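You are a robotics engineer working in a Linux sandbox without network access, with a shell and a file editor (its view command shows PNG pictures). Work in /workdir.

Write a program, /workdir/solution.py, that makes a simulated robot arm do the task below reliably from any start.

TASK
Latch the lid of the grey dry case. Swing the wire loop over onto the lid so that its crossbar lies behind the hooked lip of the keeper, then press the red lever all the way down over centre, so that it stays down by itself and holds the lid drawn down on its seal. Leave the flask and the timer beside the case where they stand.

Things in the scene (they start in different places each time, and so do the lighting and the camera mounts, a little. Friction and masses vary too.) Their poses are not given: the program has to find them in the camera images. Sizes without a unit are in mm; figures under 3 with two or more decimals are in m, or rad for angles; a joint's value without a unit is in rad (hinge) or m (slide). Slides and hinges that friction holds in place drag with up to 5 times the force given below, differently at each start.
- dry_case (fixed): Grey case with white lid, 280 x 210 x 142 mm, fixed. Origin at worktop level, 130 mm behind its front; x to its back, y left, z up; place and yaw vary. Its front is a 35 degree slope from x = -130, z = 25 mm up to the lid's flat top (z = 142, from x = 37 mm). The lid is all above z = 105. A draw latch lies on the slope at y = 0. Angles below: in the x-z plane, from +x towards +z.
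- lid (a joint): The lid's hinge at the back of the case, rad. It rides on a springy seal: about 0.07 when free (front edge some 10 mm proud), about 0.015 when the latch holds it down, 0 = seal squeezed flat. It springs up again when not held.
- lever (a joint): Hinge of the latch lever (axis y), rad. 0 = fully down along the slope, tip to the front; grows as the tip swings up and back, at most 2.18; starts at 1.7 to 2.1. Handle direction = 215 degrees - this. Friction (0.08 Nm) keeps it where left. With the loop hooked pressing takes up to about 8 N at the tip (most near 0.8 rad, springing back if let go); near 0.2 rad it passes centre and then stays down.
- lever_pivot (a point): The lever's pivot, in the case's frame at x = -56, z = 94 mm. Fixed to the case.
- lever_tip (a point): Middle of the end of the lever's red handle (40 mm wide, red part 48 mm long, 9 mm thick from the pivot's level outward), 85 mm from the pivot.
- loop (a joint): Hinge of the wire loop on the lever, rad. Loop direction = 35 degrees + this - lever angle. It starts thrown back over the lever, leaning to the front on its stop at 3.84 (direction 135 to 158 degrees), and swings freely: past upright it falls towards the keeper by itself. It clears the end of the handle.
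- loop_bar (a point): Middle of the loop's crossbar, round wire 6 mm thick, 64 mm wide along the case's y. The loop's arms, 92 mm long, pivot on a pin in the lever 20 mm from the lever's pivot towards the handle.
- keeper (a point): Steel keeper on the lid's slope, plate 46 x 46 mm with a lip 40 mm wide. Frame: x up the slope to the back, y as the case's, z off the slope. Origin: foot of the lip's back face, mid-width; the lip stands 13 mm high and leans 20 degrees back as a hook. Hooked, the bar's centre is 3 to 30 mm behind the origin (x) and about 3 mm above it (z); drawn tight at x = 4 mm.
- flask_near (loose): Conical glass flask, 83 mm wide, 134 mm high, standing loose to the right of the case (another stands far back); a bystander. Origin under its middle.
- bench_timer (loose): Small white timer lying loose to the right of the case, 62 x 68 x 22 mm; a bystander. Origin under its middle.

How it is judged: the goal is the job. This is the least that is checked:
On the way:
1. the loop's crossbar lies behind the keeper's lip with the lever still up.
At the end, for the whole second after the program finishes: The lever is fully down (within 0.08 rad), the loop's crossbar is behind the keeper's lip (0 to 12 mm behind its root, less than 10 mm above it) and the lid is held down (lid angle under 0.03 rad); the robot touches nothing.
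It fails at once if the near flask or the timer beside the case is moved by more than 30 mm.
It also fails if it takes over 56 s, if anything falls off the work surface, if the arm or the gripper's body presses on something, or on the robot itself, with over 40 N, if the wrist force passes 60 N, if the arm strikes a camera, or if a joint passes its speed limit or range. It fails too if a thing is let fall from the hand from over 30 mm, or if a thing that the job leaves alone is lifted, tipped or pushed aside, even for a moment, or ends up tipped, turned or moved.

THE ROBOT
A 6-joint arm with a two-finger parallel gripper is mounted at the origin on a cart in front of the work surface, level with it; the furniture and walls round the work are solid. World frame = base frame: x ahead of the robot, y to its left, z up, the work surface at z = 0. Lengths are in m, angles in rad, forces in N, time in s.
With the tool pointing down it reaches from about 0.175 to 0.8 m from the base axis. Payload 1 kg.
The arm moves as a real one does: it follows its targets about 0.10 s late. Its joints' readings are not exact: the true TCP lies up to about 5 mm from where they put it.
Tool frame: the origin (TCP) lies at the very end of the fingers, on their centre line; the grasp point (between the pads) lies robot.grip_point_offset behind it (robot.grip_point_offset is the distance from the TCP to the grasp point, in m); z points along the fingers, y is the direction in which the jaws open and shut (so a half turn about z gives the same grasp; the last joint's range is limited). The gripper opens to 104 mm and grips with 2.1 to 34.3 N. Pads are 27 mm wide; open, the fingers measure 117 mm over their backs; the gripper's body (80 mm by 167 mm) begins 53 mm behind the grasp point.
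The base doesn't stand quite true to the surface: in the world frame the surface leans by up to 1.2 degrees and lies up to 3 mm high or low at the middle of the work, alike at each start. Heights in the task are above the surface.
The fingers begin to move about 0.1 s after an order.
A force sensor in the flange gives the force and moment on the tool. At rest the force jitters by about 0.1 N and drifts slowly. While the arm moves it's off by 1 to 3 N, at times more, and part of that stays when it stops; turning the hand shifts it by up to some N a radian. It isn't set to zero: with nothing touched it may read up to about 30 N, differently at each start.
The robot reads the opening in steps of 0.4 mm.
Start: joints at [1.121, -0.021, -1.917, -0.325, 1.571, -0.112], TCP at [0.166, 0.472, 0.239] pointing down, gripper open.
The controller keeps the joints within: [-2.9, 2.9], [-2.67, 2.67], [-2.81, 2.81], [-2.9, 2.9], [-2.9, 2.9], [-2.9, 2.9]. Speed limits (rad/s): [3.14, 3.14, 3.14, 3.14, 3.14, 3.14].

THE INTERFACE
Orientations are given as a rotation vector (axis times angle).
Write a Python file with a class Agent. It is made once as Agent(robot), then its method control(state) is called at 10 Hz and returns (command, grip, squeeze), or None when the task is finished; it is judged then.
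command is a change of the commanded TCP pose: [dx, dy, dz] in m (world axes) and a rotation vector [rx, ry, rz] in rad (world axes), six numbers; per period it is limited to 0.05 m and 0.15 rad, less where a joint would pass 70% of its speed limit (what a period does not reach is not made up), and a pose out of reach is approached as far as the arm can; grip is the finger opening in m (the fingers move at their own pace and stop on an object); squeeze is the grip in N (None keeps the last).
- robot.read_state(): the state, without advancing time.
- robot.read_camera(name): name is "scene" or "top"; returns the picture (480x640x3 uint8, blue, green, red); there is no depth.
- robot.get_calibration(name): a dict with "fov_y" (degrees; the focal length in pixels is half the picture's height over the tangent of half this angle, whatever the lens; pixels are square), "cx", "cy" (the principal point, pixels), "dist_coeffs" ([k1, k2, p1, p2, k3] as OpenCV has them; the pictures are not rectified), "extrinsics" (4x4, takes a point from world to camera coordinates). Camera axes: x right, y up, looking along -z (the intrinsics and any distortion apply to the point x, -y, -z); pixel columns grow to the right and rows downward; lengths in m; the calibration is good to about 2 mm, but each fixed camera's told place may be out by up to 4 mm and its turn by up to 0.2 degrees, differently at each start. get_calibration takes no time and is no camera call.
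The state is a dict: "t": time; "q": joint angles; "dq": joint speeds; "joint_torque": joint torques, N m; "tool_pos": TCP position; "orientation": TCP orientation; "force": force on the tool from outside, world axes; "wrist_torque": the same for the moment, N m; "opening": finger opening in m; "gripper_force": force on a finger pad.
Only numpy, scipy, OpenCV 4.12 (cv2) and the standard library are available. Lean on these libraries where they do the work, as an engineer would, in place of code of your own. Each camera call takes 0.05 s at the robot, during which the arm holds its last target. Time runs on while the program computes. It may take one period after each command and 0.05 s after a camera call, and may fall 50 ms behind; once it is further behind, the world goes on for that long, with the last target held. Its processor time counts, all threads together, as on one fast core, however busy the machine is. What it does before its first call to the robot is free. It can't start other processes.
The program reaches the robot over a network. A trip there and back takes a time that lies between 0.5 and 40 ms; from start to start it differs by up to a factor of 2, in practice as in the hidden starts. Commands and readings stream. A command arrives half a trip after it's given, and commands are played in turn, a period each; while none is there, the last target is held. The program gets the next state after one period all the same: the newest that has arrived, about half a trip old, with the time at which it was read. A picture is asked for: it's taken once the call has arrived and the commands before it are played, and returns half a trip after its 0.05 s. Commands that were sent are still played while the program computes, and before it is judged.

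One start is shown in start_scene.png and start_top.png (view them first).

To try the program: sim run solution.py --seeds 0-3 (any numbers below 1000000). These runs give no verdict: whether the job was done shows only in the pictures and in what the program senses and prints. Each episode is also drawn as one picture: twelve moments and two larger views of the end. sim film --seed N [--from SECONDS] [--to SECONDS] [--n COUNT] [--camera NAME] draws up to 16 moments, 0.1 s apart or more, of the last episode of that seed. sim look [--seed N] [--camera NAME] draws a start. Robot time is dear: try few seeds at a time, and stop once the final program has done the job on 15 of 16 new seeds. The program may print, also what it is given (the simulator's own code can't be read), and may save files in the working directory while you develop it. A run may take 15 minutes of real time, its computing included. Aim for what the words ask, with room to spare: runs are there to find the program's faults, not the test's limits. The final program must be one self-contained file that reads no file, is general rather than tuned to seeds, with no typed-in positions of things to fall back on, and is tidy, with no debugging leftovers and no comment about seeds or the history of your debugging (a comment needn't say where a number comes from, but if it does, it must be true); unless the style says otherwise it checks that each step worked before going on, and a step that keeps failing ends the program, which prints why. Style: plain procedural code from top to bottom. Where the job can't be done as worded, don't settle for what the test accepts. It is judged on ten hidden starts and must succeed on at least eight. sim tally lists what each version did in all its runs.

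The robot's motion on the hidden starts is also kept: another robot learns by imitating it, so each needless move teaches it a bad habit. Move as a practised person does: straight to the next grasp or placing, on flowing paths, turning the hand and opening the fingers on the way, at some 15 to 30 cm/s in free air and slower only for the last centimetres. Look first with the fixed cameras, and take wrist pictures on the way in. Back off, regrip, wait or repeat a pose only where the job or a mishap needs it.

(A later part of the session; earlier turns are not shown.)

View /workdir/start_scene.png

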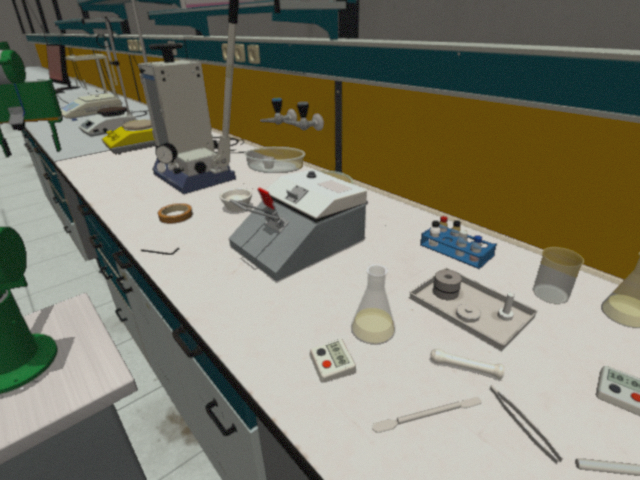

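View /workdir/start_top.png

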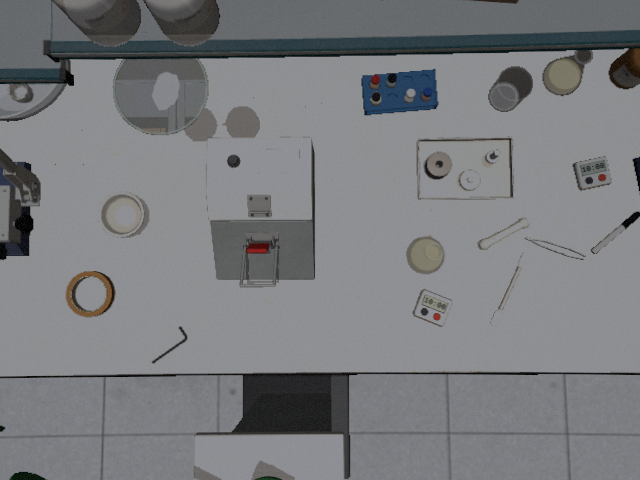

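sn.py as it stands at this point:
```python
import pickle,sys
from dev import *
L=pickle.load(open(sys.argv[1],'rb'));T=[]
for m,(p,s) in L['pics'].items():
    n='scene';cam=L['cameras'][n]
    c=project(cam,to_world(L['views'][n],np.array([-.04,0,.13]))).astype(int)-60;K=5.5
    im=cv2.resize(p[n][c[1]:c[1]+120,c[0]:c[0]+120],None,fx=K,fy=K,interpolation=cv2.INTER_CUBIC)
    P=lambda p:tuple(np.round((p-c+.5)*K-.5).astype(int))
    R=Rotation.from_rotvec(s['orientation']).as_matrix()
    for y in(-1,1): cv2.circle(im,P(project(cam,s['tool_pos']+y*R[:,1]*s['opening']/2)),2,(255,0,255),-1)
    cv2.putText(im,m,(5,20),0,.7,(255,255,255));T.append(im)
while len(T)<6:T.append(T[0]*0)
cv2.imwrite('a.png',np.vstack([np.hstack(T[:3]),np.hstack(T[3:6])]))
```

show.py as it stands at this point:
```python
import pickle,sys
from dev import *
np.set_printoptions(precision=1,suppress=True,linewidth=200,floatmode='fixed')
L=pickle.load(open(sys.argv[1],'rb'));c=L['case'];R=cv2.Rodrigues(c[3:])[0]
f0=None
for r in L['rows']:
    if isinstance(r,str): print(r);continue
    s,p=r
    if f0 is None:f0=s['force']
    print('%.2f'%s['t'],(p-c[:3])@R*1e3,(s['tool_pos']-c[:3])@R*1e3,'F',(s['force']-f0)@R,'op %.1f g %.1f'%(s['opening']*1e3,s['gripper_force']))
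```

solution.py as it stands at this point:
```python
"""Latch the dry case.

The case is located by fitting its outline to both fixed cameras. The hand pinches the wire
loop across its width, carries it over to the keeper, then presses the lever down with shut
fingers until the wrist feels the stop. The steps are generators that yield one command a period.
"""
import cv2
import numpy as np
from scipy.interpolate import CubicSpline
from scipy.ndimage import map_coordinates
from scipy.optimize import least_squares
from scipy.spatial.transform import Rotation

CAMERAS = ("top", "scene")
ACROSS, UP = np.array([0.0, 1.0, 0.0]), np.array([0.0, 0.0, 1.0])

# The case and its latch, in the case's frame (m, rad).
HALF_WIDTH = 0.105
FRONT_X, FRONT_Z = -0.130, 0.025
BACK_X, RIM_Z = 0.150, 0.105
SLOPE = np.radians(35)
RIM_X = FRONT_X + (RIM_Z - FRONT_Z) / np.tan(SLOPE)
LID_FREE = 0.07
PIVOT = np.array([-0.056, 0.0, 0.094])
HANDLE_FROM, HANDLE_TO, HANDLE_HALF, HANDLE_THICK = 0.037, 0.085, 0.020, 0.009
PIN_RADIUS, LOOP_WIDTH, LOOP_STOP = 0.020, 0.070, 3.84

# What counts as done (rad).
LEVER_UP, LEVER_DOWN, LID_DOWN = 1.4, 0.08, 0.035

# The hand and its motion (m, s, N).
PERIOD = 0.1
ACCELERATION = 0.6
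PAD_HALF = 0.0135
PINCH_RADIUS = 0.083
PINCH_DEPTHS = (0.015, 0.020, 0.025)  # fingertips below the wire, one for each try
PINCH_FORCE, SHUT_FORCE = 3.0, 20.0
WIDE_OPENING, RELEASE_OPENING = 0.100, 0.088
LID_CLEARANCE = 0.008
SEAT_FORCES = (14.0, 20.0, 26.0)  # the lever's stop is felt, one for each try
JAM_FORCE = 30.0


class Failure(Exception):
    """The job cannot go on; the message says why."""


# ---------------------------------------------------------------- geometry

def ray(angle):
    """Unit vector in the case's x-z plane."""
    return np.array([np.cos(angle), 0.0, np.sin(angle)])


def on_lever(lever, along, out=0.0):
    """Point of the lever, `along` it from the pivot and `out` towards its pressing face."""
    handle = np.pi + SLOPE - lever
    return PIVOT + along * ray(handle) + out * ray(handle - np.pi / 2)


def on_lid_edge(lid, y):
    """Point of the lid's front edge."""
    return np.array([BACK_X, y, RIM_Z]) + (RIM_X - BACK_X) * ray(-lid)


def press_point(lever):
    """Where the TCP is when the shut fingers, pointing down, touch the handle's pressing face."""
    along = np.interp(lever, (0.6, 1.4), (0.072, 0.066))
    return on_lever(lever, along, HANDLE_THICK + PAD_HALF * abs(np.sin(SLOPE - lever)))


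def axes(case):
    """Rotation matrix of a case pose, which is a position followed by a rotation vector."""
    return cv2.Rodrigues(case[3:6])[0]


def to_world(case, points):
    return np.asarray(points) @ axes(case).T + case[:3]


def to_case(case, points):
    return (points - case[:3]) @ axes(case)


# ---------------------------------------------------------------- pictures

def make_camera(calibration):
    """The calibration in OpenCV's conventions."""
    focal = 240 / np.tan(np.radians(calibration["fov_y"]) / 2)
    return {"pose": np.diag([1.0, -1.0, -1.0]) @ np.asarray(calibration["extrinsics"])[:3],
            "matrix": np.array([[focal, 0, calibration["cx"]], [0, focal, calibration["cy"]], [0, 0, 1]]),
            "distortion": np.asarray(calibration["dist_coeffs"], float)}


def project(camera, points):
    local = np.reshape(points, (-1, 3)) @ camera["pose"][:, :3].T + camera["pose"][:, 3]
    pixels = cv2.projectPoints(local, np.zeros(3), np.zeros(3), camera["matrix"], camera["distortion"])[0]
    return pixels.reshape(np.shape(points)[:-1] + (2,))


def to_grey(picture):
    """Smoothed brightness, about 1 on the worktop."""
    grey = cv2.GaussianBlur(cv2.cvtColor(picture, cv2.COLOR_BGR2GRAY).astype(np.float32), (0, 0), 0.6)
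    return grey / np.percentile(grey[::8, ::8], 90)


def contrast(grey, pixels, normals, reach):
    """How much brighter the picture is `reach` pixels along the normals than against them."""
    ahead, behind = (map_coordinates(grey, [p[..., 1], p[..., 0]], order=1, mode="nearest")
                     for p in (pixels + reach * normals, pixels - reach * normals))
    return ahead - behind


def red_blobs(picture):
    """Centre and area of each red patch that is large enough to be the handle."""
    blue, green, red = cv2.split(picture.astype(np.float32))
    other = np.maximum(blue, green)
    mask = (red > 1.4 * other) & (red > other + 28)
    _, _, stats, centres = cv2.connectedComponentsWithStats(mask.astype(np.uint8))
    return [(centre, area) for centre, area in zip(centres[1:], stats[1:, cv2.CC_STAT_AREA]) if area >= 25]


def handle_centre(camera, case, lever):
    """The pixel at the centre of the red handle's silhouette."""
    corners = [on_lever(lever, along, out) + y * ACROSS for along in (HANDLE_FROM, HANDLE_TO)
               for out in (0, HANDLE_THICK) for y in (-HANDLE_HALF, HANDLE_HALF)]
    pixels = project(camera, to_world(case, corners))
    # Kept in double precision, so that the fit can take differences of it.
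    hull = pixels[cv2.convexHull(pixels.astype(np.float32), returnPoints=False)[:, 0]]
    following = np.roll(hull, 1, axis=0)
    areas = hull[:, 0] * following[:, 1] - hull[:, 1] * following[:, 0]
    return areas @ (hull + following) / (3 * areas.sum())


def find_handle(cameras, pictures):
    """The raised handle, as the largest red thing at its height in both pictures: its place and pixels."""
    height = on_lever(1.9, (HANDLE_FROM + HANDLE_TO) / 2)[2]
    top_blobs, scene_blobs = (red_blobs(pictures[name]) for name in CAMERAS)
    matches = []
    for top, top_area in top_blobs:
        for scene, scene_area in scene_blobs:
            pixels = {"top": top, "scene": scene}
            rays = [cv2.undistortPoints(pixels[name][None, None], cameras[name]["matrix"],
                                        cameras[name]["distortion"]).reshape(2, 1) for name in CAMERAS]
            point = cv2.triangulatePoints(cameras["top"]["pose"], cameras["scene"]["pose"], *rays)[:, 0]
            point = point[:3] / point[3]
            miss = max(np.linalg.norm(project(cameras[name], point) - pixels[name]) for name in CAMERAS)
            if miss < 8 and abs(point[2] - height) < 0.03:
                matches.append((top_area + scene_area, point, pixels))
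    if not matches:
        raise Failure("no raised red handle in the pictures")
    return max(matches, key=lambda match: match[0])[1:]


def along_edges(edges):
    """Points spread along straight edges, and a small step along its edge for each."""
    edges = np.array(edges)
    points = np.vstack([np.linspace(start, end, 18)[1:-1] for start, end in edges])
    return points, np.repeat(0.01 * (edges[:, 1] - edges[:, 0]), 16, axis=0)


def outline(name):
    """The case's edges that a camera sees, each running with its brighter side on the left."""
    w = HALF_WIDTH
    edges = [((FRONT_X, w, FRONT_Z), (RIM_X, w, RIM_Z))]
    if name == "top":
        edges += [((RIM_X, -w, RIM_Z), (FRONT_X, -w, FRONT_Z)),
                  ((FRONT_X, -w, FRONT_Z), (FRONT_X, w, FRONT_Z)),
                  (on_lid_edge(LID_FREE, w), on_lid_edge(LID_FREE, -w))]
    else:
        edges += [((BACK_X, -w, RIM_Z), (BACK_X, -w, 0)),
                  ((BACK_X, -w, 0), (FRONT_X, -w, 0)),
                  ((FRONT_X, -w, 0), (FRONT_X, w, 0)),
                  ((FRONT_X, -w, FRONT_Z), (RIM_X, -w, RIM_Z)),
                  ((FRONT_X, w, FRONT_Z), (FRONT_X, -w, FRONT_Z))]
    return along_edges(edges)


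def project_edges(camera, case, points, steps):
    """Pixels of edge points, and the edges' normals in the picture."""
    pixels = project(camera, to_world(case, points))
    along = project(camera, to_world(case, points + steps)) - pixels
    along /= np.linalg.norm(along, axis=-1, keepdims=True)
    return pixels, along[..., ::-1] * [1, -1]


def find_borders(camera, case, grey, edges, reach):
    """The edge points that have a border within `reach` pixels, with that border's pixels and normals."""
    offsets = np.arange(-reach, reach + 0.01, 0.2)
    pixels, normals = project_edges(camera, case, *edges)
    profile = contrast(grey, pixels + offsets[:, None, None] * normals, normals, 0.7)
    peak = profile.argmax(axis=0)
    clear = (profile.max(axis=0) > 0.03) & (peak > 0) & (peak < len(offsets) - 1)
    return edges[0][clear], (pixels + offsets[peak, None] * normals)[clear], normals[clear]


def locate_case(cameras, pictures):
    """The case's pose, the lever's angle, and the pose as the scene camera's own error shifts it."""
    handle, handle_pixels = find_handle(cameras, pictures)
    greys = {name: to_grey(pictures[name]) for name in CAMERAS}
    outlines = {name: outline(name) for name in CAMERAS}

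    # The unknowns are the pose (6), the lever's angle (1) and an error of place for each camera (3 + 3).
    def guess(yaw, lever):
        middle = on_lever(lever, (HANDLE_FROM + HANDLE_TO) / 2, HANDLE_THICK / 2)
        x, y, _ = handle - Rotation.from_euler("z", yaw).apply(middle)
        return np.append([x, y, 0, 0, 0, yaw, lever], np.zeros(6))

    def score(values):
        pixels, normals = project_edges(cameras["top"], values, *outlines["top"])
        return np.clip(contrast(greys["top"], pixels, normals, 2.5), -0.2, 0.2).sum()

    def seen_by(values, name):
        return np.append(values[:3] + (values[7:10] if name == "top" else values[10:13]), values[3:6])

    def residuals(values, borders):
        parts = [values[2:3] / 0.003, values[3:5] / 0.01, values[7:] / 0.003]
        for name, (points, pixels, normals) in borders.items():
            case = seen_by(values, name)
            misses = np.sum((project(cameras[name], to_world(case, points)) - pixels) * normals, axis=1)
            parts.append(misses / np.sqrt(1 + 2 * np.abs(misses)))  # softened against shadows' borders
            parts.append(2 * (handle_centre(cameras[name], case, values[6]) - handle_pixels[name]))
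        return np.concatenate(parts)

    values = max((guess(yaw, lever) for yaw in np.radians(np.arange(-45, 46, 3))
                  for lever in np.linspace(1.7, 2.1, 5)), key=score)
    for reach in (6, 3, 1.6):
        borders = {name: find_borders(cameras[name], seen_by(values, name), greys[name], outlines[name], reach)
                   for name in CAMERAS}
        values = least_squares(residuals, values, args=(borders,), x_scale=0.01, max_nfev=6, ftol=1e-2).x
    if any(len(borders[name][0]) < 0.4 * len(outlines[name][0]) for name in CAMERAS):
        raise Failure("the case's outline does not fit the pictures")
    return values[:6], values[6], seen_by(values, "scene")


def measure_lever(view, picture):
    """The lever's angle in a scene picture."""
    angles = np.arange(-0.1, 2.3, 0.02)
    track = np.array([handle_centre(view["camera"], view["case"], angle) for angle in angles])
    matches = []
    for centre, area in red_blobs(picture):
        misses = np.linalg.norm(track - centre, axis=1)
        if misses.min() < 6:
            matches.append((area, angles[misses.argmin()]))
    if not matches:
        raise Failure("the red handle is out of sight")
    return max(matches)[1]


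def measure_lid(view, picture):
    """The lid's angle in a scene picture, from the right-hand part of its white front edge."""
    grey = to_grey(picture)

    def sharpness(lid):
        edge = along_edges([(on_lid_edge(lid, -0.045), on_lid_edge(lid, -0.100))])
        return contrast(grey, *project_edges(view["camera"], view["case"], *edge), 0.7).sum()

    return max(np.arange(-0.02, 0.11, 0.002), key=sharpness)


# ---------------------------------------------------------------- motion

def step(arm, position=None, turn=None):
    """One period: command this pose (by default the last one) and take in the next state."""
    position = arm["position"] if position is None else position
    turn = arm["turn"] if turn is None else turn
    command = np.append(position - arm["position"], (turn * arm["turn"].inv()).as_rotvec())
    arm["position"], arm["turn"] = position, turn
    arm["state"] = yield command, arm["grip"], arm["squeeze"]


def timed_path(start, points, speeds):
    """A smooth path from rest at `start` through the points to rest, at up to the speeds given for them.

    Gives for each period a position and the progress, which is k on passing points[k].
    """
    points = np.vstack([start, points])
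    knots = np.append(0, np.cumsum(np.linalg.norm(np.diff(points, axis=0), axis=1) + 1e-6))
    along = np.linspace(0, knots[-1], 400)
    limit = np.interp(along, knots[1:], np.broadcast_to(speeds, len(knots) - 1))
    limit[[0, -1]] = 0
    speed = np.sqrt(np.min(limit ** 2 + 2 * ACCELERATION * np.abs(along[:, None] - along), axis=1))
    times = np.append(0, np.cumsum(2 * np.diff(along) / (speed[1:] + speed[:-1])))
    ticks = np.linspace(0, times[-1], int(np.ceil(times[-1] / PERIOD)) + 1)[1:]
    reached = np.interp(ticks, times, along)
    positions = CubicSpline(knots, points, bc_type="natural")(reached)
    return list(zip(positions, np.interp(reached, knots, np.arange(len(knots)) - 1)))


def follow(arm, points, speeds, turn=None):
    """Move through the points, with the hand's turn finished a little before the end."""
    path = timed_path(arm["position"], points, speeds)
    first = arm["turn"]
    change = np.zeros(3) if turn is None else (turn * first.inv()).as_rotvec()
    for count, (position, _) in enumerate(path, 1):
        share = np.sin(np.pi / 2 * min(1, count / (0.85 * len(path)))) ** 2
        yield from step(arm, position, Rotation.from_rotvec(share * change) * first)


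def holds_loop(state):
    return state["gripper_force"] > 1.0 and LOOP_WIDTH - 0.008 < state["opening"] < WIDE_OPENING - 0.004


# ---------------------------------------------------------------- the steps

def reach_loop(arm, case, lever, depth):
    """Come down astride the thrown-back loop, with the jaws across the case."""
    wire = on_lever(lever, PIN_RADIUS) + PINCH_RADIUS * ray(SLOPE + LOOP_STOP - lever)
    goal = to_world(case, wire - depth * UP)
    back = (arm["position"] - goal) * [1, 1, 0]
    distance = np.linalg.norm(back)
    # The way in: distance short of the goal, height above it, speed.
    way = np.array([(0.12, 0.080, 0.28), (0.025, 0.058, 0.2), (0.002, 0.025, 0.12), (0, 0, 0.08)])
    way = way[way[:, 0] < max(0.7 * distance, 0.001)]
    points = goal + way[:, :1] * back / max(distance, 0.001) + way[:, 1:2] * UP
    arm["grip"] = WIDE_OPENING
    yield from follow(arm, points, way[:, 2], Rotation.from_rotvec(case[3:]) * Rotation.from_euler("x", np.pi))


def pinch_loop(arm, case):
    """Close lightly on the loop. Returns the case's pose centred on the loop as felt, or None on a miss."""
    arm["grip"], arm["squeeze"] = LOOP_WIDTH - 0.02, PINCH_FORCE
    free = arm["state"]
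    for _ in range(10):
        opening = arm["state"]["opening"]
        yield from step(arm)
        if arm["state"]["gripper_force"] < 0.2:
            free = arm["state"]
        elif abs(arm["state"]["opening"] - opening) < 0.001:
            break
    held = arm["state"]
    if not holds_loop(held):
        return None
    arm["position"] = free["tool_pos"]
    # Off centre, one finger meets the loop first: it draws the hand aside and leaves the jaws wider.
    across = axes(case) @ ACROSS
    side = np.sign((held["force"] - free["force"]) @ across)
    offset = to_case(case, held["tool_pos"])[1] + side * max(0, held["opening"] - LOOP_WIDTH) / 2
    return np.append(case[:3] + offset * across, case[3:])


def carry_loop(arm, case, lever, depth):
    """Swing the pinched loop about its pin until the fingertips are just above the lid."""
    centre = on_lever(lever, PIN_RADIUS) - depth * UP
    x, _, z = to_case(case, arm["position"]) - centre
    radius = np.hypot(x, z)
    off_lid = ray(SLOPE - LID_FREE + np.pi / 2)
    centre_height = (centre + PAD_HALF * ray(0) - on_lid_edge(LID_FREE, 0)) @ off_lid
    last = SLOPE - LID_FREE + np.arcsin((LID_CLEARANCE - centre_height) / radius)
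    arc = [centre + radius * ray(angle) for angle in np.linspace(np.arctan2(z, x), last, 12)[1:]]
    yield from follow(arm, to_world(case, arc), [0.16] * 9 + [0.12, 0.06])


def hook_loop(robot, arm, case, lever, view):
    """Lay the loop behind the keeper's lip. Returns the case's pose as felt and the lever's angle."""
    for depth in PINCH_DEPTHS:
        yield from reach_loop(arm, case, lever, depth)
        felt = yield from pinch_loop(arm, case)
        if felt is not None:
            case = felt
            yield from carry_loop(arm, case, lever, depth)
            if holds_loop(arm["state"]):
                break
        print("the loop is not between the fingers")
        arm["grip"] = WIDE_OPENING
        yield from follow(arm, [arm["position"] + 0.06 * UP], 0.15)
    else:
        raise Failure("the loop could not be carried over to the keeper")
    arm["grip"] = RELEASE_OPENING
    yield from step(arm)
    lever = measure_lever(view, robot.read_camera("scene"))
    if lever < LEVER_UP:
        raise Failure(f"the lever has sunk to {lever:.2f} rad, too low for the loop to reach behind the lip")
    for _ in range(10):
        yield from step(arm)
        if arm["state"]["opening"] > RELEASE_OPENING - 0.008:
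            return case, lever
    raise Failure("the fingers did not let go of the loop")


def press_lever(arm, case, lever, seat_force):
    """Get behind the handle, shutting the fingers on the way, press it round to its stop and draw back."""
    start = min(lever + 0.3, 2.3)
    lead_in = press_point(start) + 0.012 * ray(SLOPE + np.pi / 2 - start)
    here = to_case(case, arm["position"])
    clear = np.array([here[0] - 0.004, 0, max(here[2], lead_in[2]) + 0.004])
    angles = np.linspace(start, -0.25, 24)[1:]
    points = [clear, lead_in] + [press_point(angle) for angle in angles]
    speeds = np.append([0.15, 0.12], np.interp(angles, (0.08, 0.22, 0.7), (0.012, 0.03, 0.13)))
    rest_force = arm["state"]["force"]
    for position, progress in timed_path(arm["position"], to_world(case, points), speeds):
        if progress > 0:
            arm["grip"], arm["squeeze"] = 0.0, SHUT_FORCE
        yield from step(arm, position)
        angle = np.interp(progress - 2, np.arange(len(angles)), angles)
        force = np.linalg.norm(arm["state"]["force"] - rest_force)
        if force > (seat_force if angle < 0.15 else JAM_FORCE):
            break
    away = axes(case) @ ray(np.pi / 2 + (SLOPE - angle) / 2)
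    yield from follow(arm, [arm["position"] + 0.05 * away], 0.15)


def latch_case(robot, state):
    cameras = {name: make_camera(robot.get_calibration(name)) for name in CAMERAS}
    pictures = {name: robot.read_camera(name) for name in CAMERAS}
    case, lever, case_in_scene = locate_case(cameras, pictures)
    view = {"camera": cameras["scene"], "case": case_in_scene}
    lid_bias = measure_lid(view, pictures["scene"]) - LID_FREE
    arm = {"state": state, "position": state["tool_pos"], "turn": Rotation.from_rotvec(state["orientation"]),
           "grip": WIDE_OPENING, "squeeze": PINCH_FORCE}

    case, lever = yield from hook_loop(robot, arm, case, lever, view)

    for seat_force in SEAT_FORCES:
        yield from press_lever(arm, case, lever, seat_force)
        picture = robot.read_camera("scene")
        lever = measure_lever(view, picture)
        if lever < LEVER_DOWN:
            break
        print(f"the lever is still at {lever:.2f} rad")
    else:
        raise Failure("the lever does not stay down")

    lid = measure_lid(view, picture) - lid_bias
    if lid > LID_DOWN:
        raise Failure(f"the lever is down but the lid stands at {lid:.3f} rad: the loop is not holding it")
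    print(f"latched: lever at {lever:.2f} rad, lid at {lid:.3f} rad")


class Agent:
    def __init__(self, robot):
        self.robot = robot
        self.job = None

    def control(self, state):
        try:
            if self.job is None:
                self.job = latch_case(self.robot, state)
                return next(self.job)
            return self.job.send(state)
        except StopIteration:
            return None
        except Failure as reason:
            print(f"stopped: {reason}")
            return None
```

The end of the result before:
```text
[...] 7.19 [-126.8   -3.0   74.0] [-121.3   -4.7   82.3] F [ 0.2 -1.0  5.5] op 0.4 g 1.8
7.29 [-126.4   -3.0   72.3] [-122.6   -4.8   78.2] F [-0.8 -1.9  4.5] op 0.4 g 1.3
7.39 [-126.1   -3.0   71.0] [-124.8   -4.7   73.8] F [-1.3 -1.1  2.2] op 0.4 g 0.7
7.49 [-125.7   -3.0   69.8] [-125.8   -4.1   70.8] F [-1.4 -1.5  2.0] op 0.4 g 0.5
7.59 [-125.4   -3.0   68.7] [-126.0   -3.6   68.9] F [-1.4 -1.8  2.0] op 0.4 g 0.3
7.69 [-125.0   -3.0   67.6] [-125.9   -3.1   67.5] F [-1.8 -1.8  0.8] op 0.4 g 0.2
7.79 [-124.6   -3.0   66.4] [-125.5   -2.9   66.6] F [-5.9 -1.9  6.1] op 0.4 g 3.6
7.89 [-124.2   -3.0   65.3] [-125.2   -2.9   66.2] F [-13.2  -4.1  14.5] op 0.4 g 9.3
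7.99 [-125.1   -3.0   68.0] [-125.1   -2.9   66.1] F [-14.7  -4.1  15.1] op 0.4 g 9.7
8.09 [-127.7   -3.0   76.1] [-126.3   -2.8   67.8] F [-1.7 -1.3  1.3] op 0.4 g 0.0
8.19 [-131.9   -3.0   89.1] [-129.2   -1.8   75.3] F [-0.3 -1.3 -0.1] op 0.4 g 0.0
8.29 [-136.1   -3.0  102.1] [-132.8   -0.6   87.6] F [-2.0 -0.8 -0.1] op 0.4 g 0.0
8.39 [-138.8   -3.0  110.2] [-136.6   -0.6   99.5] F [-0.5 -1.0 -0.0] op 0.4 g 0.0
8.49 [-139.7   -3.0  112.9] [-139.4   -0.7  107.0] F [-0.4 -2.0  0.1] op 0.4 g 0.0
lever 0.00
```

```bash
cd /workdir; cat > sn.py <<'E'
import pickle,sys
from solution import *
rows=[]
for f in sys.argv[1:]:
    L=pickle.load(open(f,'rb'));T=[];v=L['view'];cam=v['camera']
    for p in [L['start']['scene'],L['pics'][0],L['pics'][-1]]:
        c=project(cam,to_world(v['case'],np.array([-.03,-.02,.11]))).astype(int)-[55,40];K=6
        im=cv2.resize(p[c[1]:c[1]+80,c[0]:c[0]+110],None,fx=K,fy=K,interpolation=cv2.INTER_CUBIC)
        P=lambda p:tuple(np.round((p-c+.5)*K-.5).astype(int))
        for a,col in((0,(255,0,255)),(.07,(0,0,255))):
            for y in(-.045,-.07,-.1): cv2.circle(im,P(project(cam,to_world(v['case'],on_lid_edge(a,y)))),1,col,-1)
        cv2.putText(im,'%.3f'%measure_lid(v,p),(5,20),0,.7,(0,0,255));T.append(im)
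    rows.append(np.hstack(T))
cv2.imwrite('a.png',np.vstack(rows))
E
python3 sn.py d/s_*
```

View /workdir/a.png

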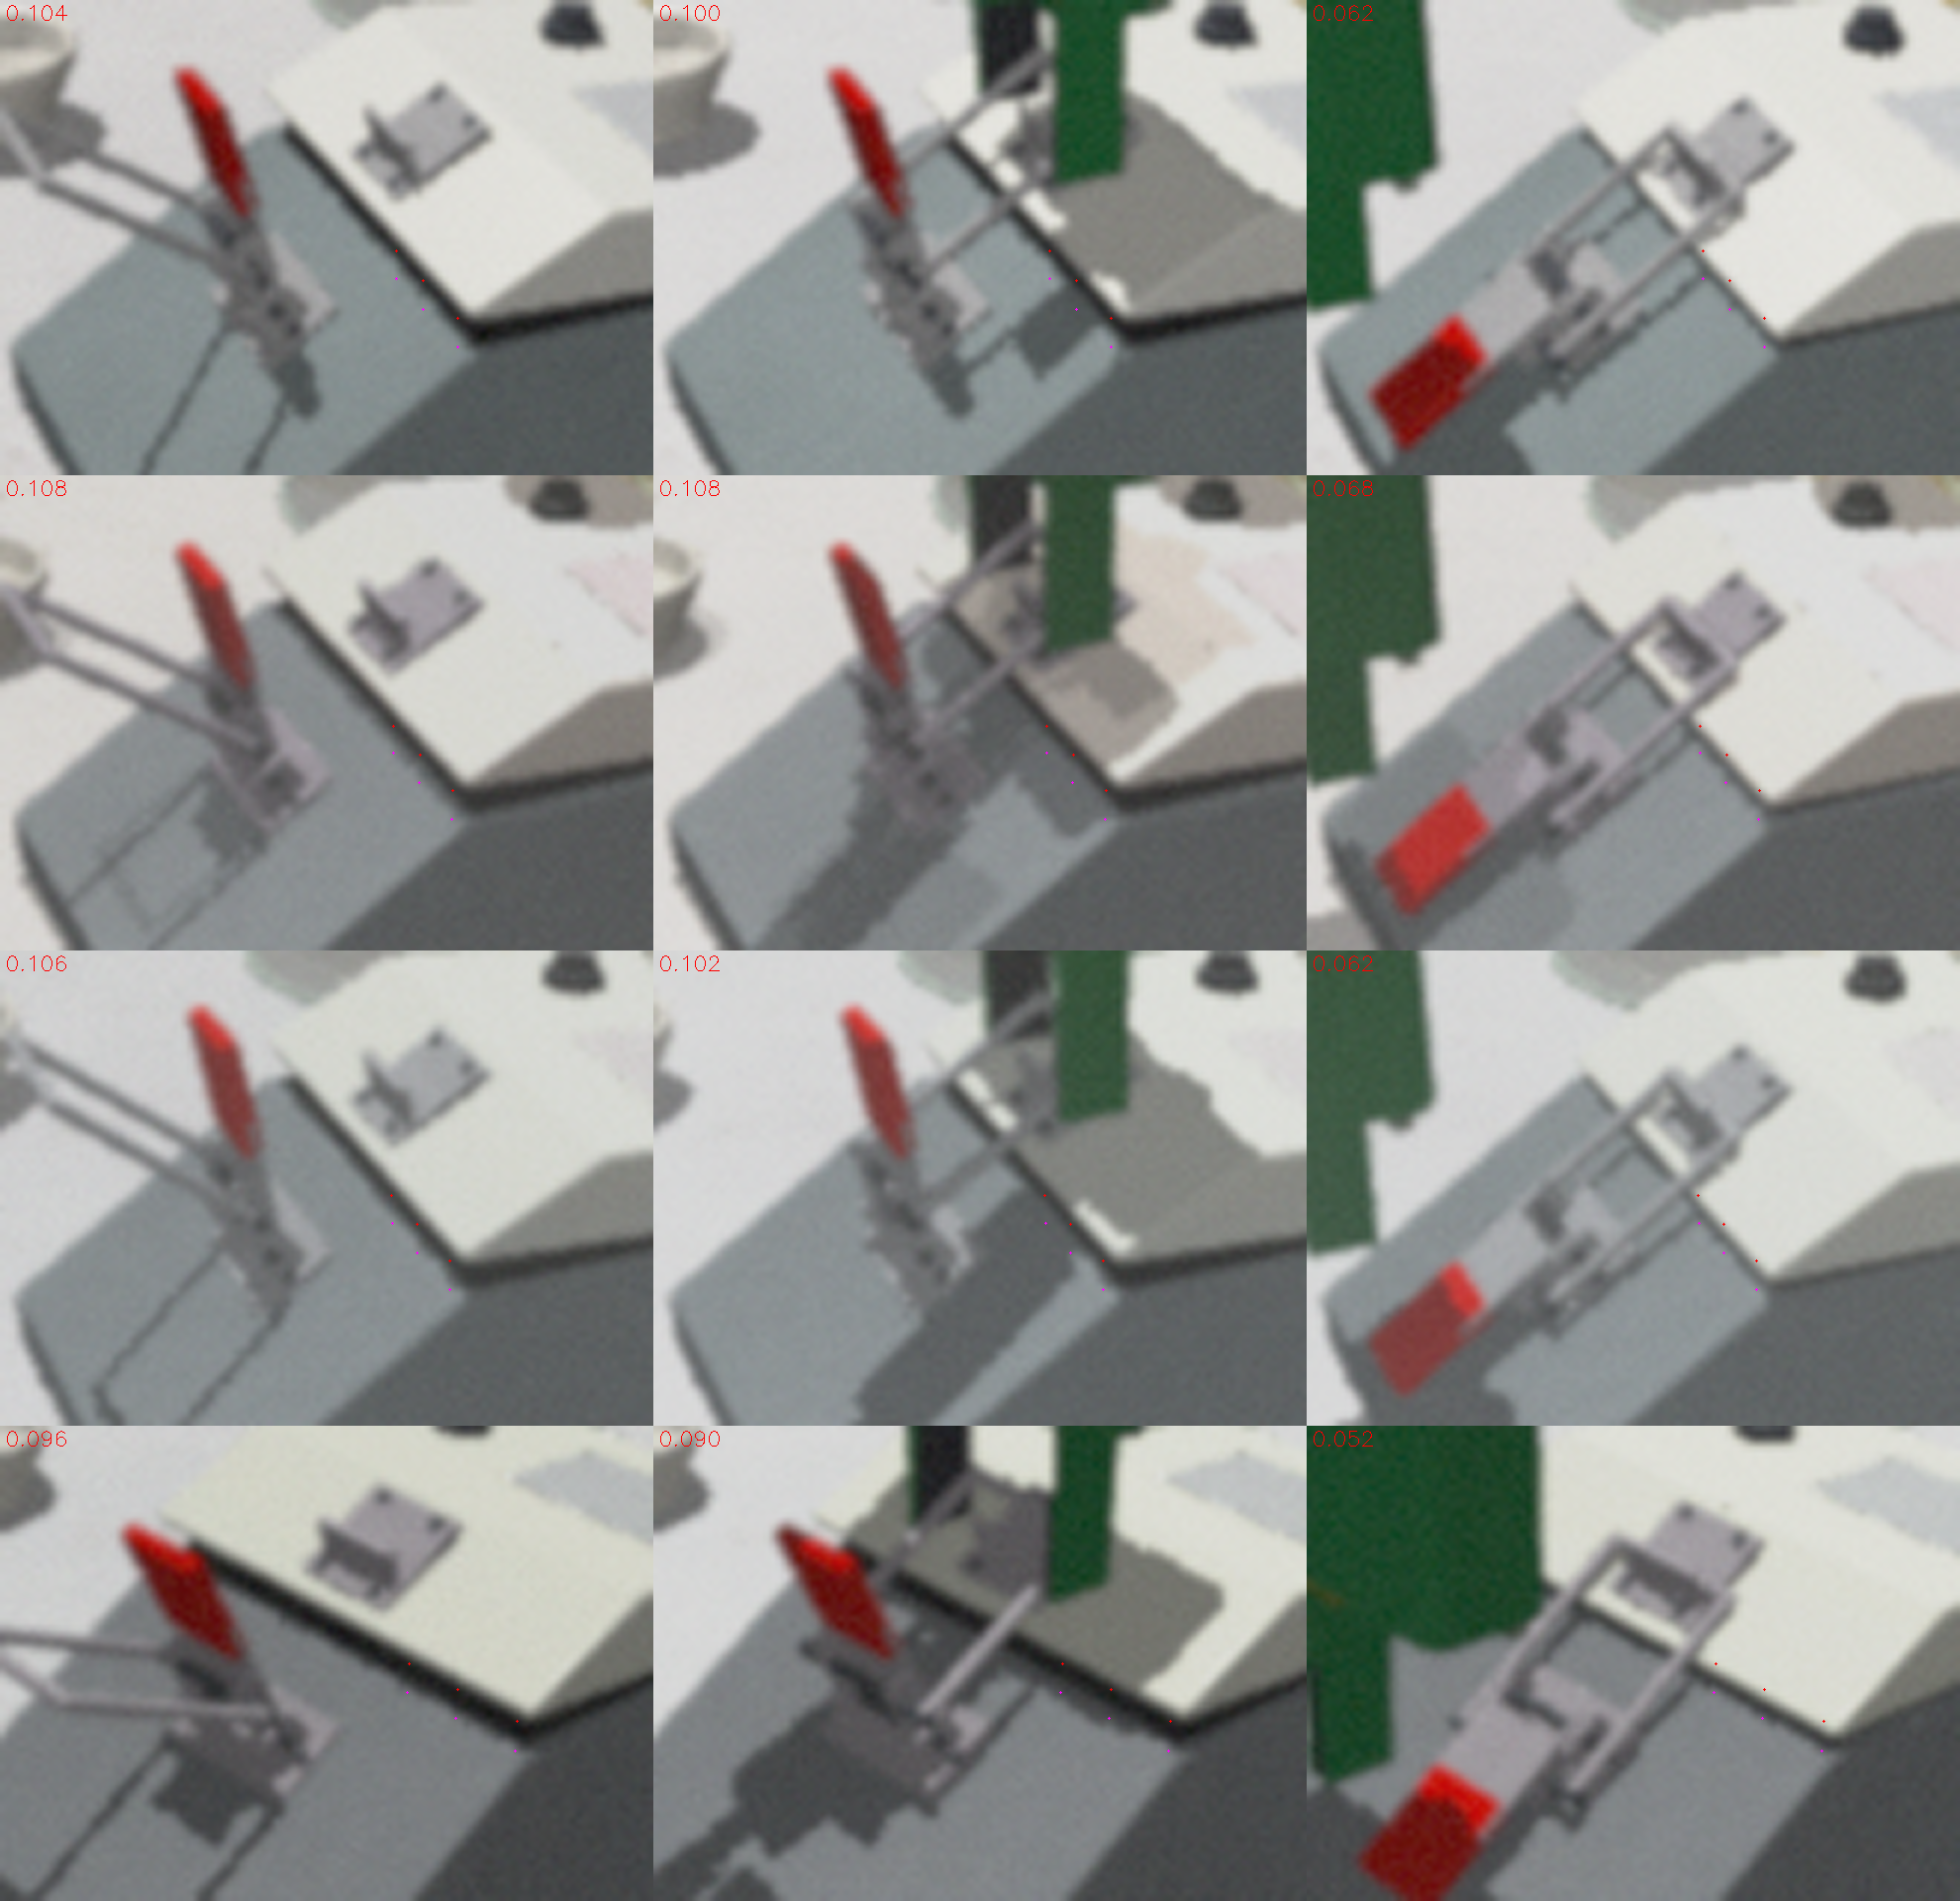

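```bash
cd /workdir; cat > lid.py <<'E'
import pickle,sys
from solution import *
np.set_printoptions(precision=1,suppress=True,linewidth=200)
for f in sys.argv[1:]:
    L=pickle.load(open(f,'rb'));v=L['view'];out=[]
    xs=np.linspace(.0,.13,27);zs=np.arange(.098,.13,.0002)
    for p in [L['start']['scene'],L['pics'][-1]]:
        g=to_grey(p);h=[]
        for x in xs:
            pts=np.array([[x,-.105,z] for z in zs])
            c=contrast(g,*project_edges(v['camera'],v['case'],pts,np.array([.001,0,0])),.6)
            h.append(zs[c.argmax()])
        out.append(np.array(h))
    a,b=[np.polyfit(xs,h,1) for h in out]
    print(f,'start tilt %.3f z0 %.1f | end tilt %.3f z0 %.1f | cross x %.0f'%(-a[0],a[1]*1e3,-b[0],b[1]*1e3,1e3*(b[1]-a[1])/(a[0]-b[0])))
E
python3 lid.py d/s_*
```

```text
d/s_-0.280.pkl start tilt 0.062 z0 115.6 | end tilt 0.122 z0 118.7 | cross x 51
d/s_-0.292.pkl start tilt 0.077 z0 121.3 | end tilt 0.094 z0 120.7 | cross x -39
d/s_-0.337.pkl start tilt 0.118 z0 120.6 | end tilt 0.143 z0 120.8 | cross x 6
d/s_0.063.pkl start tilt 0.079 z0 120.9 | end tilt 0.112 z0 120.9 | cross x -0
```

```bash
cd /workdir; sed -i 's/np.linspace(.0,.13,27)/np.linspace(.025,.135,45)/; s/arange(.098,.13,/arange(.098,.124,/' lid.py; python3 lid.py d/s_*
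```

```text
d/s_-0.280.pkl start tilt 0.061 z0 115.5 | end tilt 0.026 z0 109.7 | cross x 164
d/s_-0.292.pkl start tilt 0.045 z0 118.3 | end tilt 0.008 z0 112.5 | cross x 155
d/s_-0.337.pkl start tilt 0.065 z0 115.8 | end tilt 0.028 z0 109.8 | cross x 163
d/s_0.063.pkl start tilt 0.046 z0 117.8 | end tilt 0.016 z0 112.0 | cross x 198
```

```bash
cd /workdir; python3 - <<'E'
s=open('solution.py').read()
def rep(a,b):
    global s
    assert s.count(a)==1,a
    s=s.replace(a,b)
rep('''LID_FREE = 0.07
''','''LID_FREE = 0.07
LID_EDGE = np.array([-0.012, 0.0, 0.117])  # middle of the free lid's front edge
''')
rep('''# What counts as done (rad).
LEVER_UP, LEVER_DOWN, LID_DOWN = 1.4, 0.08, 0.035
''','''# What the checks ask for.
LEVER_UP, LEVER_DOWN = 1.4, 0.08  # rad
LID_DRAWN = 0.005  # m by which the latch must have drawn the lid's front edge down
''')
rep('''def on_lid_edge(lid, y):
    """Point of the lid's front edge."""
    return np.array([BACK_X, y, RIM_Z]) + (RIM_X - BACK_X) * ray(-lid)
''','''def pinch_point(lever):
    """Where the fingers take the thrown-back loop, near its crossbar."""
    return on_lever(lever, PIN_RADIUS) + PINCH_RADIUS * ray(SLOPE + LOOP_STOP - lever)
''')
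rep("(on_lid_edge(LID_FREE, w), on_lid_edge(LID_FREE, -w))","(LID_EDGE + w * ACROSS, LID_EDGE - w * ACROSS)")
rep('''    """The lid's angle in a scene picture, from the right-hand part of its white front edge."""
    grey = to_grey(picture)

    def sharpness(lid):
        edge = along_edges([(on_lid_edge(lid, -0.045), on_lid_edge(lid, -0.100))])
        return contrast(grey, *project_edges(view["camera"], view["case"], *edge), 0.7).sum()

    return max(np.arange(-0.02, 0.11, 0.002), key=sharpness)
''','''    """How far above LID_EDGE the right-hand part of the lid's white front edge lies in a scene picture."""
    grey = to_grey(picture)
    points, steps = along_edges([(LID_EDGE - 0.045 * ACROSS, LID_EDGE - 0.100 * ACROSS)])

    def sharpness(rise):
        return contrast(grey, *project_edges(view["camera"], view["case"], points + rise * UP, steps), 0.7).sum()

    return max(np.arange(-0.016, 0.010, 0.0002), key=sharpness)
''')
rep('''def holds_loop(state):
    return state["gripper_force"] > 1.0 and LOOP_WIDTH - 0.008 < state["opening"] < WIDE_OPENING - 0.004
''','''def holds_loop(state):
    """Whether the fingers, told to close, are being kept apart by the loop."""
    return LOOP_WIDTH - 0.008 < state["opening"] < WIDE_OPENING - 0.004
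''')
rep('''    wire = on_lever(lever, PIN_RADIUS) + PINCH_RADIUS * ray(SLOPE + LOOP_STOP - lever)
    goal = to_world(case, wire - depth * UP)
''','''    goal = to_world(case, pinch_point(lever) - depth * UP)
''')
rep('''        elif abs(arm["state"]["opening"] - opening) < 0.001:
            break
''','''        elif abs(arm["state"]["opening"] - opening) < 0.002:
            break
''')
rep('''    arm["position"] = free["tool_pos"]
''','''    arm["position"] = free["tool_pos"]  # where the commands so far have really brought the hand
''')
i=s.index('def carry_loop');j=s.index('    arm["grip"] = RELEASE_OPENING')
s=s[:i]+'''def carry_loop(arm, case, lever):
    """Swing the pinched loop until the fingertips are just above the lid. Returns whether it got past upright."""
    pin = on_lever(lever, PIN_RADIUS)
    centre = pin + (to_case(case, arm["position"]) - pinch_point(lever)) * [1, 0, 1]
    lid_slope = SLOPE - LID_FREE
    corner_height = (centre + PAD_HALF * ray(0) - LID_EDGE) @ ray(lid_slope + np.pi / 2)
    last = lid_slope + np.arcsin((LID_CLEARANCE - corner_height) / PINCH_RADIUS)
    arc = [centre + PINCH_RADIUS * ray(angle) for angle in np.linspace(SLOPE + LOOP_STOP - lever, last, 12)[1:]]
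    for position, _ in timed_path(arm["position"], to_world(case, arc), [0.16] * 9 + [0.12, 0.06]):
        yield from step(arm, position)
        if not holds_loop(arm["state"]):
            # A loop that slips out well past upright falls onto the keeper by itself.
            return to_case(case, arm["state"]["tool_pos"])[0] > pin[0] + 0.04
    return True


def hook_loop(robot, arm, case, lever, view):
    """Lay the loop behind the keeper's lip. Returns the case's pose as felt and the lever's angle."""
    for depth in PINCH_DEPTHS:
        yield from reach_loop(arm, case, lever, depth)
        felt = yield from pinch_loop(arm, case)
        if felt is not None:
            case = felt
            if (yield from carry_loop(arm, case, lever)):
                break
        print("the loop is not between the fingers")
        arm["grip"] = WIDE_OPENING
        yield from follow(arm, [arm["position"] + 0.05 * UP], 0.15)
    else:
        raise Failure("the loop could not be carried over to the keeper")
'''+s[j:]
i=s.index('def press_lever');j=s.index('def latch_case')
s=s[:i]+'''def way_behind_handle(here, lever):
    """Points from `here` to just off the handle's pressing face, and the lever angle to press from."""
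    start = min(lever + 0.3, 2.3)
    lead_in = press_point(start) + 0.012 * ray(SLOPE + np.pi / 2 - start)
    tip = on_lever(lever, HANDLE_TO)
    height = max(here[2], lead_in[2]) + 0.004
    if here[0] < tip[0] and tip[2] + 0.02 > height:
        return [(here[0], 0, tip[2] + 0.02), (tip[0] + 0.03, 0, tip[2] + 0.02), lead_in], start
    return [(here[0] - 0.004, 0, height), lead_in], start


def press_lever(arm, case, lever, seat_force):
    """Get behind the handle, shutting the fingers on the way, press it round to its stop and draw back."""
    way, start = way_behind_handle(to_case(case, arm["position"]), lever)
    angles = np.linspace(start, -0.25, 24)[1:]
    points = way + [press_point(angle) for angle in angles]
    speeds = np.append([0.15] * len(way), np.interp(angles, (0.08, 0.22, 0.7), (0.012, 0.03, 0.13)))
    rest_force = arm["state"]["force"]
    for position, progress in timed_path(arm["position"], to_world(case, points), speeds):
        if progress > 0:
            arm["grip"], arm["squeeze"] = 0.0, SHUT_FORCE
        yield from step(arm, position)
        angle = np.interp(progress - len(way), np.arange(len(angles)), angles)
        force = np.linalg.norm(arm["state"]["force"] - rest_force)
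        if force > (seat_force if angle < 0.15 else JAM_FORCE):
            break
    away = axes(case) @ ray(np.pi / 2 + (SLOPE - angle) / 2)
    yield from follow(arm, [arm["position"] + 0.05 * away], 0.15)


'''+s[j:]
rep('''lid_bias = measure_lid(view, pictures["scene"]) - LID_FREE''','''free_lid = measure_lid(view, pictures["scene"])''')
rep('''    lid = measure_lid(view, picture) - lid_bias
    if lid > LID_DOWN:
        raise Failure(f"the lever is down but the lid stands at {lid:.3f} rad: the loop is not holding it")
    print(f"latched: lever at {lever:.2f} rad, lid at {lid:.3f} rad")
''','''    drawn = free_lid - measure_lid(view, picture)
    if drawn < LID_DRAWN:
        raise Failure(f"the lever is down but the lid has sunk only {1000 * drawn:.1f} mm: the loop is not holding it")
    print(f"latched: lever at {lever:.2f} rad, lid drawn down {1000 * drawn:.1f} mm")
''')
open('solution.py','w').write(s)
E
cat solution.py wrap.txt > fault.py; cat >> fault.py <<'E'
PINCH_DEPTHS=(-0.02,0.02,0.025)
_pl=press_lever;N=[0]
def press_lever(arm,case,lever,f):
    global JAM_FORCE
    N[0]+=1; JAM_FORCE=7 if N[0]==1 else 30
    yield from _pl(arm,case,lever,f)
_l2=locate_case
def locate_case(c,p):
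    a,b,v=_l2(c,p); a=a.copy(); a[1]+=0.007; return a,b,v
E
sim run fault.py --seeds 5; python3 show.py d/s_-0.1*.pkl | tail -n +28
```

```text
seed 5: ran (14.4 s, 0.11 s of it while the program computed)
  peaks (forces smoothed over 0.04 s; joint_speed as a share of its limit): {'wrist_N': 23.6, 'joint_speed': 0.22}
  printed:
    case [ 6.118e-01  1.800e-02  2.000e-04  5.000e-03  7.800e-03 -1.448e-01] 1.714
    the loop is not between the fingers
    shift mm -8.2 op 0.077787
    lever 1.70
    lever 0.94
    the lever is still at 0.94 rad
    lever 0.00
    latched: lever at 0.00 rad, lid drawn down 7.8 mm
seed 5 drawn, picture: /workdir/pics/film_12_5.png
1 run
pinch
3.02 [-142.3    6.9  164.5] [-140.4    7.5  168.9] F [ 3.5 -0.1  0.0] op 99.8 g 0.0
3.12 [-142.3    6.9  164.5] [-140.5    9.6  168.4] F [ 2.5 -0.8 -0.2] op 84.4 g 0.0
3.22 [-142.3    6.9  164.5] [-140.4    9.3  168.3] F [ 3.3 -0.3  0.0] op 58.4 g 0.0
3.32 [-142.3    6.9  164.5] [-140.4    9.6  168.2] F [ 3.0 -1.0  0.2] op 51.1 g 0.0
3.42 [-142.3    6.9  164.5] [-140.4    9.5  168.1] F [ 2.4 -0.4 -0.2] op 50.3 g 0.0
3.52 [-142.3    6.9  164.5] [-140.4    9.5  168.0] F [ 2.8 -0.2 -0.5] op 49.9 g 0.0
3.62 [-142.3    6.9  164.5] [-140.4    9.4  168.0] F [ 2.5 -0.3 -0.1] op 49.9 g 0.0
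3.72 [-142.3    6.9  164.5] [-140.4    9.2  167.9] F [ 2.8 -0.6 -0.4] op 49.9 g 0.0
3.82 [-142.3    6.9  164.5] [-140.4    9.1  167.9] F [ 2.6 -0.6 -0.9] op 49.9 g 0.0
3.92 [-142.3    6.9  164.5] [-140.3    8.9  167.9] F [ 2.7 -0.8 -0.3] op 49.9 g 0.0
pinched
4.02 [-142.3    6.9  167.3] [-140.5    8.8  167.8] F [ 3.5 -0.3  0.1] op 49.9 g 0.0
4.12 [-142.4    7.0  175.8] [-141.9    8.6  169.2] F [ 2.6 -0.0 -0.7] op 65.8 g 0.0
4.22 [-142.5    7.0  189.5] [-141.4    8.7  178.6] F [ 3.9 -0.2 -0.1] op 91.7 g 0.0
4.32 [-142.6    7.1  203.2] [-141.0    8.8  191.9] F [ 2.7 -0.3 -0.1] op 99.1 g 0.0
4.42 [-142.7    7.1  211.7] [-140.6    8.9  205.0] F [3.9 0.7 0.7] op 99.8 g 0.0
4.52 [-142.7    7.1  214.5] [-140.6    9.0  213.4] F [2.7 0.0 0.3] op 99.8 g 0.0
4.62 [-142.7    7.1  211.7] [-140.6    9.0  216.3] F [ 3.3 -0.4  0.5] op 99.8 g 0.0
4.72 [-142.7    7.1  204.3] [-139.8    9.1  215.8] F [ 3.2 -0.1  0.8] op 99.8 g 0.0
4.82 [-142.6    7.1  196.6] [-140.0    9.0  209.0] F [ 2.4  0.5 -1.2] op 99.8 g 0.0
4.92 [-142.6    7.1  188.9] [-140.3    8.9  200.5] F [ 2.4  0.4 -0.6] op 99.8 g 0.0
5.02 [-142.6    7.1  181.1] [-140.4    8.9  192.4] F [ 3.1  1.1 -0.4] op 99.8 g 0.0
5.12 [-142.5    7.0  173.4] [-140.4    8.8  184.4] F [3.1 0.8 0.3] op 99.8 g 0.0
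5.22 [-142.5    7.0  165.6] [-140.4    8.8  176.5] F [ 3.3 -0.4  0.9] op 99.8 g 0.0
5.32 [-142.5    7.0  157.9] [-140.4    8.7  168.7] F [ 3.3  0.1 -0.1] op 99.8 g 0.0
5.42 [-142.4    7.0  150.1] [-140.4    8.7  161.0] F [ 3.8  0.3 -0.2] op 99.8 g 0.0
5.52 [-142.4    7.0  142.4] [-140.3    8.7  153.2] F [ 2.8 -0.1 -0.2] op 99.8 g 0.0
5.62 [-142.4    7.0  134.7] [-140.3    8.6  145.5] F [ 3.3 -0.5 -0.7] op 99.8 g 0.0
5.72 [-142.3    6.9  127.3] [-140.3    8.6  137.8] F [3.0 0.5 0.7] op 99.8 g 0.0
5.82 [-142.3    6.9  124.5] [-140.5    8.5  131.1] F [ 2.6 -1.0  0.9] op 99.8 g 0.0
pinch
5.92 [-142.3    6.9  124.5] [-140.5    8.5  128.3] F [2.7 0.1 0.1] op 99.8 g 0.0
6.02 [-142.3    6.9  124.5] [-140.1    6.0  127.9] F [ 0.2 -3.9  1.2] op 84.4 g 2.7
6.12 [-142.3    6.9  124.5] [-140.0    2.9  127.3] F [-0.1 -5.0  1.6] op 78.2 g 2.8
6.22 [-142.3    6.9  124.5] [-140.0    2.7  127.2] F [-0.7 -6.4  2.2] op 77.8 g 3.0
pinched
6.32 [-139.5    6.8  130.2] [-140.0    2.5  127.2] F [-1.3 -5.4  2.2] op 77.4 g 2.9
6.42 [-136.6    2.0  136.0] [-140.2    0.3  127.6] F [ 0.9 -5.0 -0.5] op 73.1 g 3.0
6.52 [-130.1   -1.8  146.0] [-137.8   -1.4  132.5] F [ 0.3 -1.5 -0.7] op 70.0 g 2.8
6.62 [-119.8   -1.1  157.2] [-130.6   -1.4  143.1] F [ 1.8 -0.6 -1.9] op 70.0 g 3.0
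6.72 [-107.9   -1.3  166.1] [-119.8   -1.6  155.1] F [ 2.8 -1.0 -1.0] op 70.0 g 3.0
6.82 [-94.6  -1.2 172.8] [-108.2   -1.6  163.8] F [ 2.6 -0.6 -2.4] op 70.0 g 3.0
6.92 [-80.2  -1.2 177.0] [-95.1  -1.7 170.0] F [ 2.9 -0.5 -3.6] op 70.0 g 3.0
7.02 [-65.4  -1.2 178.6] [-81.2  -1.7 173.7] F [ 3.3 -0.7 -3.9] op 70.0 g 3.0
7.12 [-50.5  -1.2 177.4] [-66.9  -1.8 174.6] F [ 1.0 -1.8 -3.5] op 70.0 g 3.0
7.22 [-36.0  -1.2 173.7] [-52.5  -1.8 172.9] F [ 1.2 -1.2 -3.3] op 70.0 g 3.0
7.32 [-22.5  -1.2 167.3] [-38.6  -1.8 168.6] F [ 0.3 -0.3 -2.3] op 70.0 g 3.0
7.42 [-11.1  -1.2 159.4] [-25.7  -1.8 162.1] F [-0.7 -0.9 -2.5] op 70.0 g 3.0
7.52 [ -3.3  -1.2 151.9] [-15.0  -1.8 154.3] F [-0.5 -0.1 -2.8] op 70.0 g 3.0
7.62 [  1.5  -1.2 146.2] [ -7.3  -1.8 147.1] F [-1.3 -2.1 -3.5] op 70.0 g 3.0
7.72 [  3.2  -1.2 144.1] [ -1.8  -1.8 142.8] F [-1.9 -1.0 -3.3] op 70.0 g 3.0
7.82 [  3.2  -1.2 144.1] [  1.2  -1.8 142.0] F [-2.2 -0.9 -3.6] op 70.0 g 3.0
lever 1.70
7.98 [  3.2  -1.2 144.1] [  5.5  -0.0 146.6] F [ 2.6  0.0 -0.3] op 86.7 g 0.0
8.08 [  3.3  -1.2 147.8] [  4.4   2.2 146.0] F [3.2 1.1 0.1] op 87.8 g 0.0
8.18 [  3.1  -1.2 158.1] [  3.1   1.1 148.0] F [ 3.2 -0.4 -0.9] op 87.8 g 0.0
8.28 [ -1.1  -1.2 169.3] [  2.4   0.7 157.9] F [ 3.1  0.0 -0.9] op 87.8 g 0.0
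8.38 [-13.6  -1.2 170.5] [ -1.3   0.0 169.3] F [ 3.7  0.0 -1.0] op 72.4 g 0.0
8.48 [-30.2  -1.2 166.3] [-13.1  -0.9 171.6] F [ 3.5 -0.0  0.6] op 45.3 g 0.0
8.58 [-45.3  -1.2 163.7] [-28.9  -1.8 168.2] F [3.9 1.3 0.0] op 16.6 g 0.0
8.68 [-58.2  -1.2 163.4] [-43.9  -1.2 165.6] F [ 4.0 -0.2 -1.3] op 1.9 g 0.0
8.78 [-71.0  -1.2 161.7] [-57.0  -1.3 164.9] F [4.2 0.1 0.5] op 0.4 g 0.0
8.88 [-83.1  -1.2 157.6] [-68.9  -1.4 163.5] F [5.7 0.6 0.4] op 0.4 g 1.0
8.98 [-94.5  -1.2 151.7] [-80.4  -1.6 160.1] F [ 5.3 -0.2  0.5] op 0.4 g 1.0
9.08 [-105.0   -1.2  144.3] [-91.5  -1.8 154.4] F [4.9 0.1 1.3] op 0.4 g 0.9
9.18 [-114.0   -1.2  135.1] [-101.6   -2.0  147.0] F [5.2 0.3 1.5] op 0.4 g 0.9
9.28 [-121.1   -1.2  124.5] [-110.2   -2.2  138.0] F [ 5.2 -0.1  1.3] op 0.4 g 1.3
9.38 [-126.3   -1.2  112.8] [-114.9   -2.2  130.5] F [7.8 1.2 3.5] op 0.4 g 2.4
9.48 [-129.2   -1.2  101.4] [-118.1   -2.2  121.4] F [ 5.7 -0.2  6.4] op 0.4 g 3.4
9.58 [-129.2   -1.2  104.2] [-120.3   -2.2  113.6] F [7.6 1.4 5.5] op 0.4 g 3.1
9.68 [-129.4   -1.2  112.7] [-122.3   -2.5  113.3] F [7.8 0.4 5.2] op 0.4 g 2.5
9.78 [-129.6   -1.2  126.4] [-127.1   -3.2  116.2] F [ 5.6 -0.9  1.0] op 0.4 g 0.9
9.88 [-129.8   -1.2  140.0] [-128.5   -3.6  127.2] F [2.6 0.3 0.6] op 0.4 g 0.4
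9.98 [-129.9   -1.2  148.5] [-129.6   -2.9  138.7] F [ 3.1 -0.1  0.1] op 0.4 g 0.0
10.08 [-130.0   -1.2  151.4] [-130.0   -0.5  147.0] F [ 2.6 -0.0  0.3] op 0.4 g 0.0
lever 0.94
10.24 [-131.8   -1.2  154.3] [-130.8   -0.7  150.9] F [ 2.7 -0.2 -1.0] op 0.4 g 0.0
10.34 [-133.7   -1.2  161.9] [-132.5   -0.9  154.3] F [2.7 0.1 0.1] op 0.4 g 0.0
10.44 [-120.2   -1.2  166.4] [-130.6   -0.5  161.1] F [0.8 0.9 0.0] op 0.4 g 0.0
10.54 [-100.0   -1.2  162.6] [-117.3    0.1  166.4] F [ 2.7 -0.2  0.7] op 0.4 g 0.0
10.64 [-95.8  -1.2 153.0] [-102.2   -0.2  163.2] F [3.3 1.0 0.0] op 0.4 g 0.0
10.74 [-106.7   -1.2  142.8] [-98.0  -2.3 154.7] F [3.9 0.5 0.2] op 0.4 g 0.0
10.84 [-115.4   -1.2  133.3] [-105.3   -2.6  143.9] F [ 2.8  0.2 -0.8] op 0.4 g 0.0
10.94 [-122.2   -1.2  122.5] [-113.9   -1.3  133.4] F [ 3.6 -0.5 -0.3] op 0.4 g 0.0
11.04 [-127.0   -1.2  110.5] [-116.5   -1.3  127.6] F [6.4 0.7 6.8] op 0.4 g 2.9
11.14 [-129.5   -1.2   99.5] [-119.6   -1.2  118.1] F [7.2 1.4 6.6] op 0.4 g 3.4
11.24 [-129.9   -1.2   91.2] [-121.4   -1.2  108.1] F [7.1 1.2 6.2] op 0.4 g 3.3
11.34 [-129.7   -1.2   85.3] [-122.1   -1.2  100.0] F [4.5 0.1 7.8] op 0.4 g 3.9
11.44 [-129.2   -1.2   81.2] [-122.2   -1.2   93.7] F [6.0 0.6 6.5] op 0.4 g 2.7
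11.54 [-128.7   -1.2   78.1] [-123.5   -1.3   87.5] F [ 4.6 -0.2  4.2] op 0.4 g 1.6
11.64 [-128.3   -1.2   75.8] [-126.0   -1.6   81.1] F [3.3 0.1 2.9] op 0.4 g 0.7
11.74 [-127.8   -1.2   73.9] [-128.0   -1.6   75.9] F [ 2.8 -0.8 -0.6] op 0.4 g 0.1
11.84 [-127.4   -1.2   72.3] [-128.5   -0.2   73.0] F [ 3.0 -0.1  0.2] op 0.4 g 0.0
11.94 [-127.1   -1.2   71.0] [-128.0   -0.2   71.4] F [ 3.0  0.2 -0.3] op 0.4 g 0.0
12.04 [-126.7   -1.2   69.8] [-127.7   -0.1   70.1] F [ 2.9  0.3 -0.2] op 0.4 g 0.0
12.14 [-126.4   -1.2   68.7] [-127.4   -0.2   68.9] F [2.7 0.1 0.4] op 0.4 g 0.0
12.24 [-126.0   -1.2   67.6] [-127.1   -0.4   67.7] F [3.1 0.0 0.5] op 0.4 g 0.0
12.34 [-125.6   -1.2   66.5] [-126.7   -0.4   67.0] F [-3.7 -0.6  7.3] op 0.4 g 4.8
12.44 [-125.2   -1.2   65.3] [-126.3   -0.4   66.6] F [-10.9  -1.1  15.3] op 0.4 g 10.3
12.54 [-126.1   -1.2   68.0] [-126.3   -0.4   66.6] F [-11.9  -1.3  15.1] op 0.4 g 10.8
12.64 [-128.7   -1.2   76.1] [-127.2   -0.6   68.2] F [ 3.4 -0.7 -0.9] op 0.4 g 0.0
12.74 [-132.9   -1.2   89.1] [-129.0   -1.1   76.2] F [ 3.2  1.0 -0.8] op 0.4 g 0.0
12.84 [-137.2   -1.2  102.1] [-132.2   -1.1   88.8] F [ 2.8  0.6 -0.7] op 0.4 g 0.0
12.94 [-139.8   -1.2  110.2] [-135.6   -1.4  101.0] F [ 3.3 -0.6 -0.2] op 0.4 g 0.0
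13.04 [-140.7   -1.2  112.9] [-138.2   -1.5  108.8] F [ 2.4 -0.1 -0.3] op 0.4 g 0.0
lever 0.00
```

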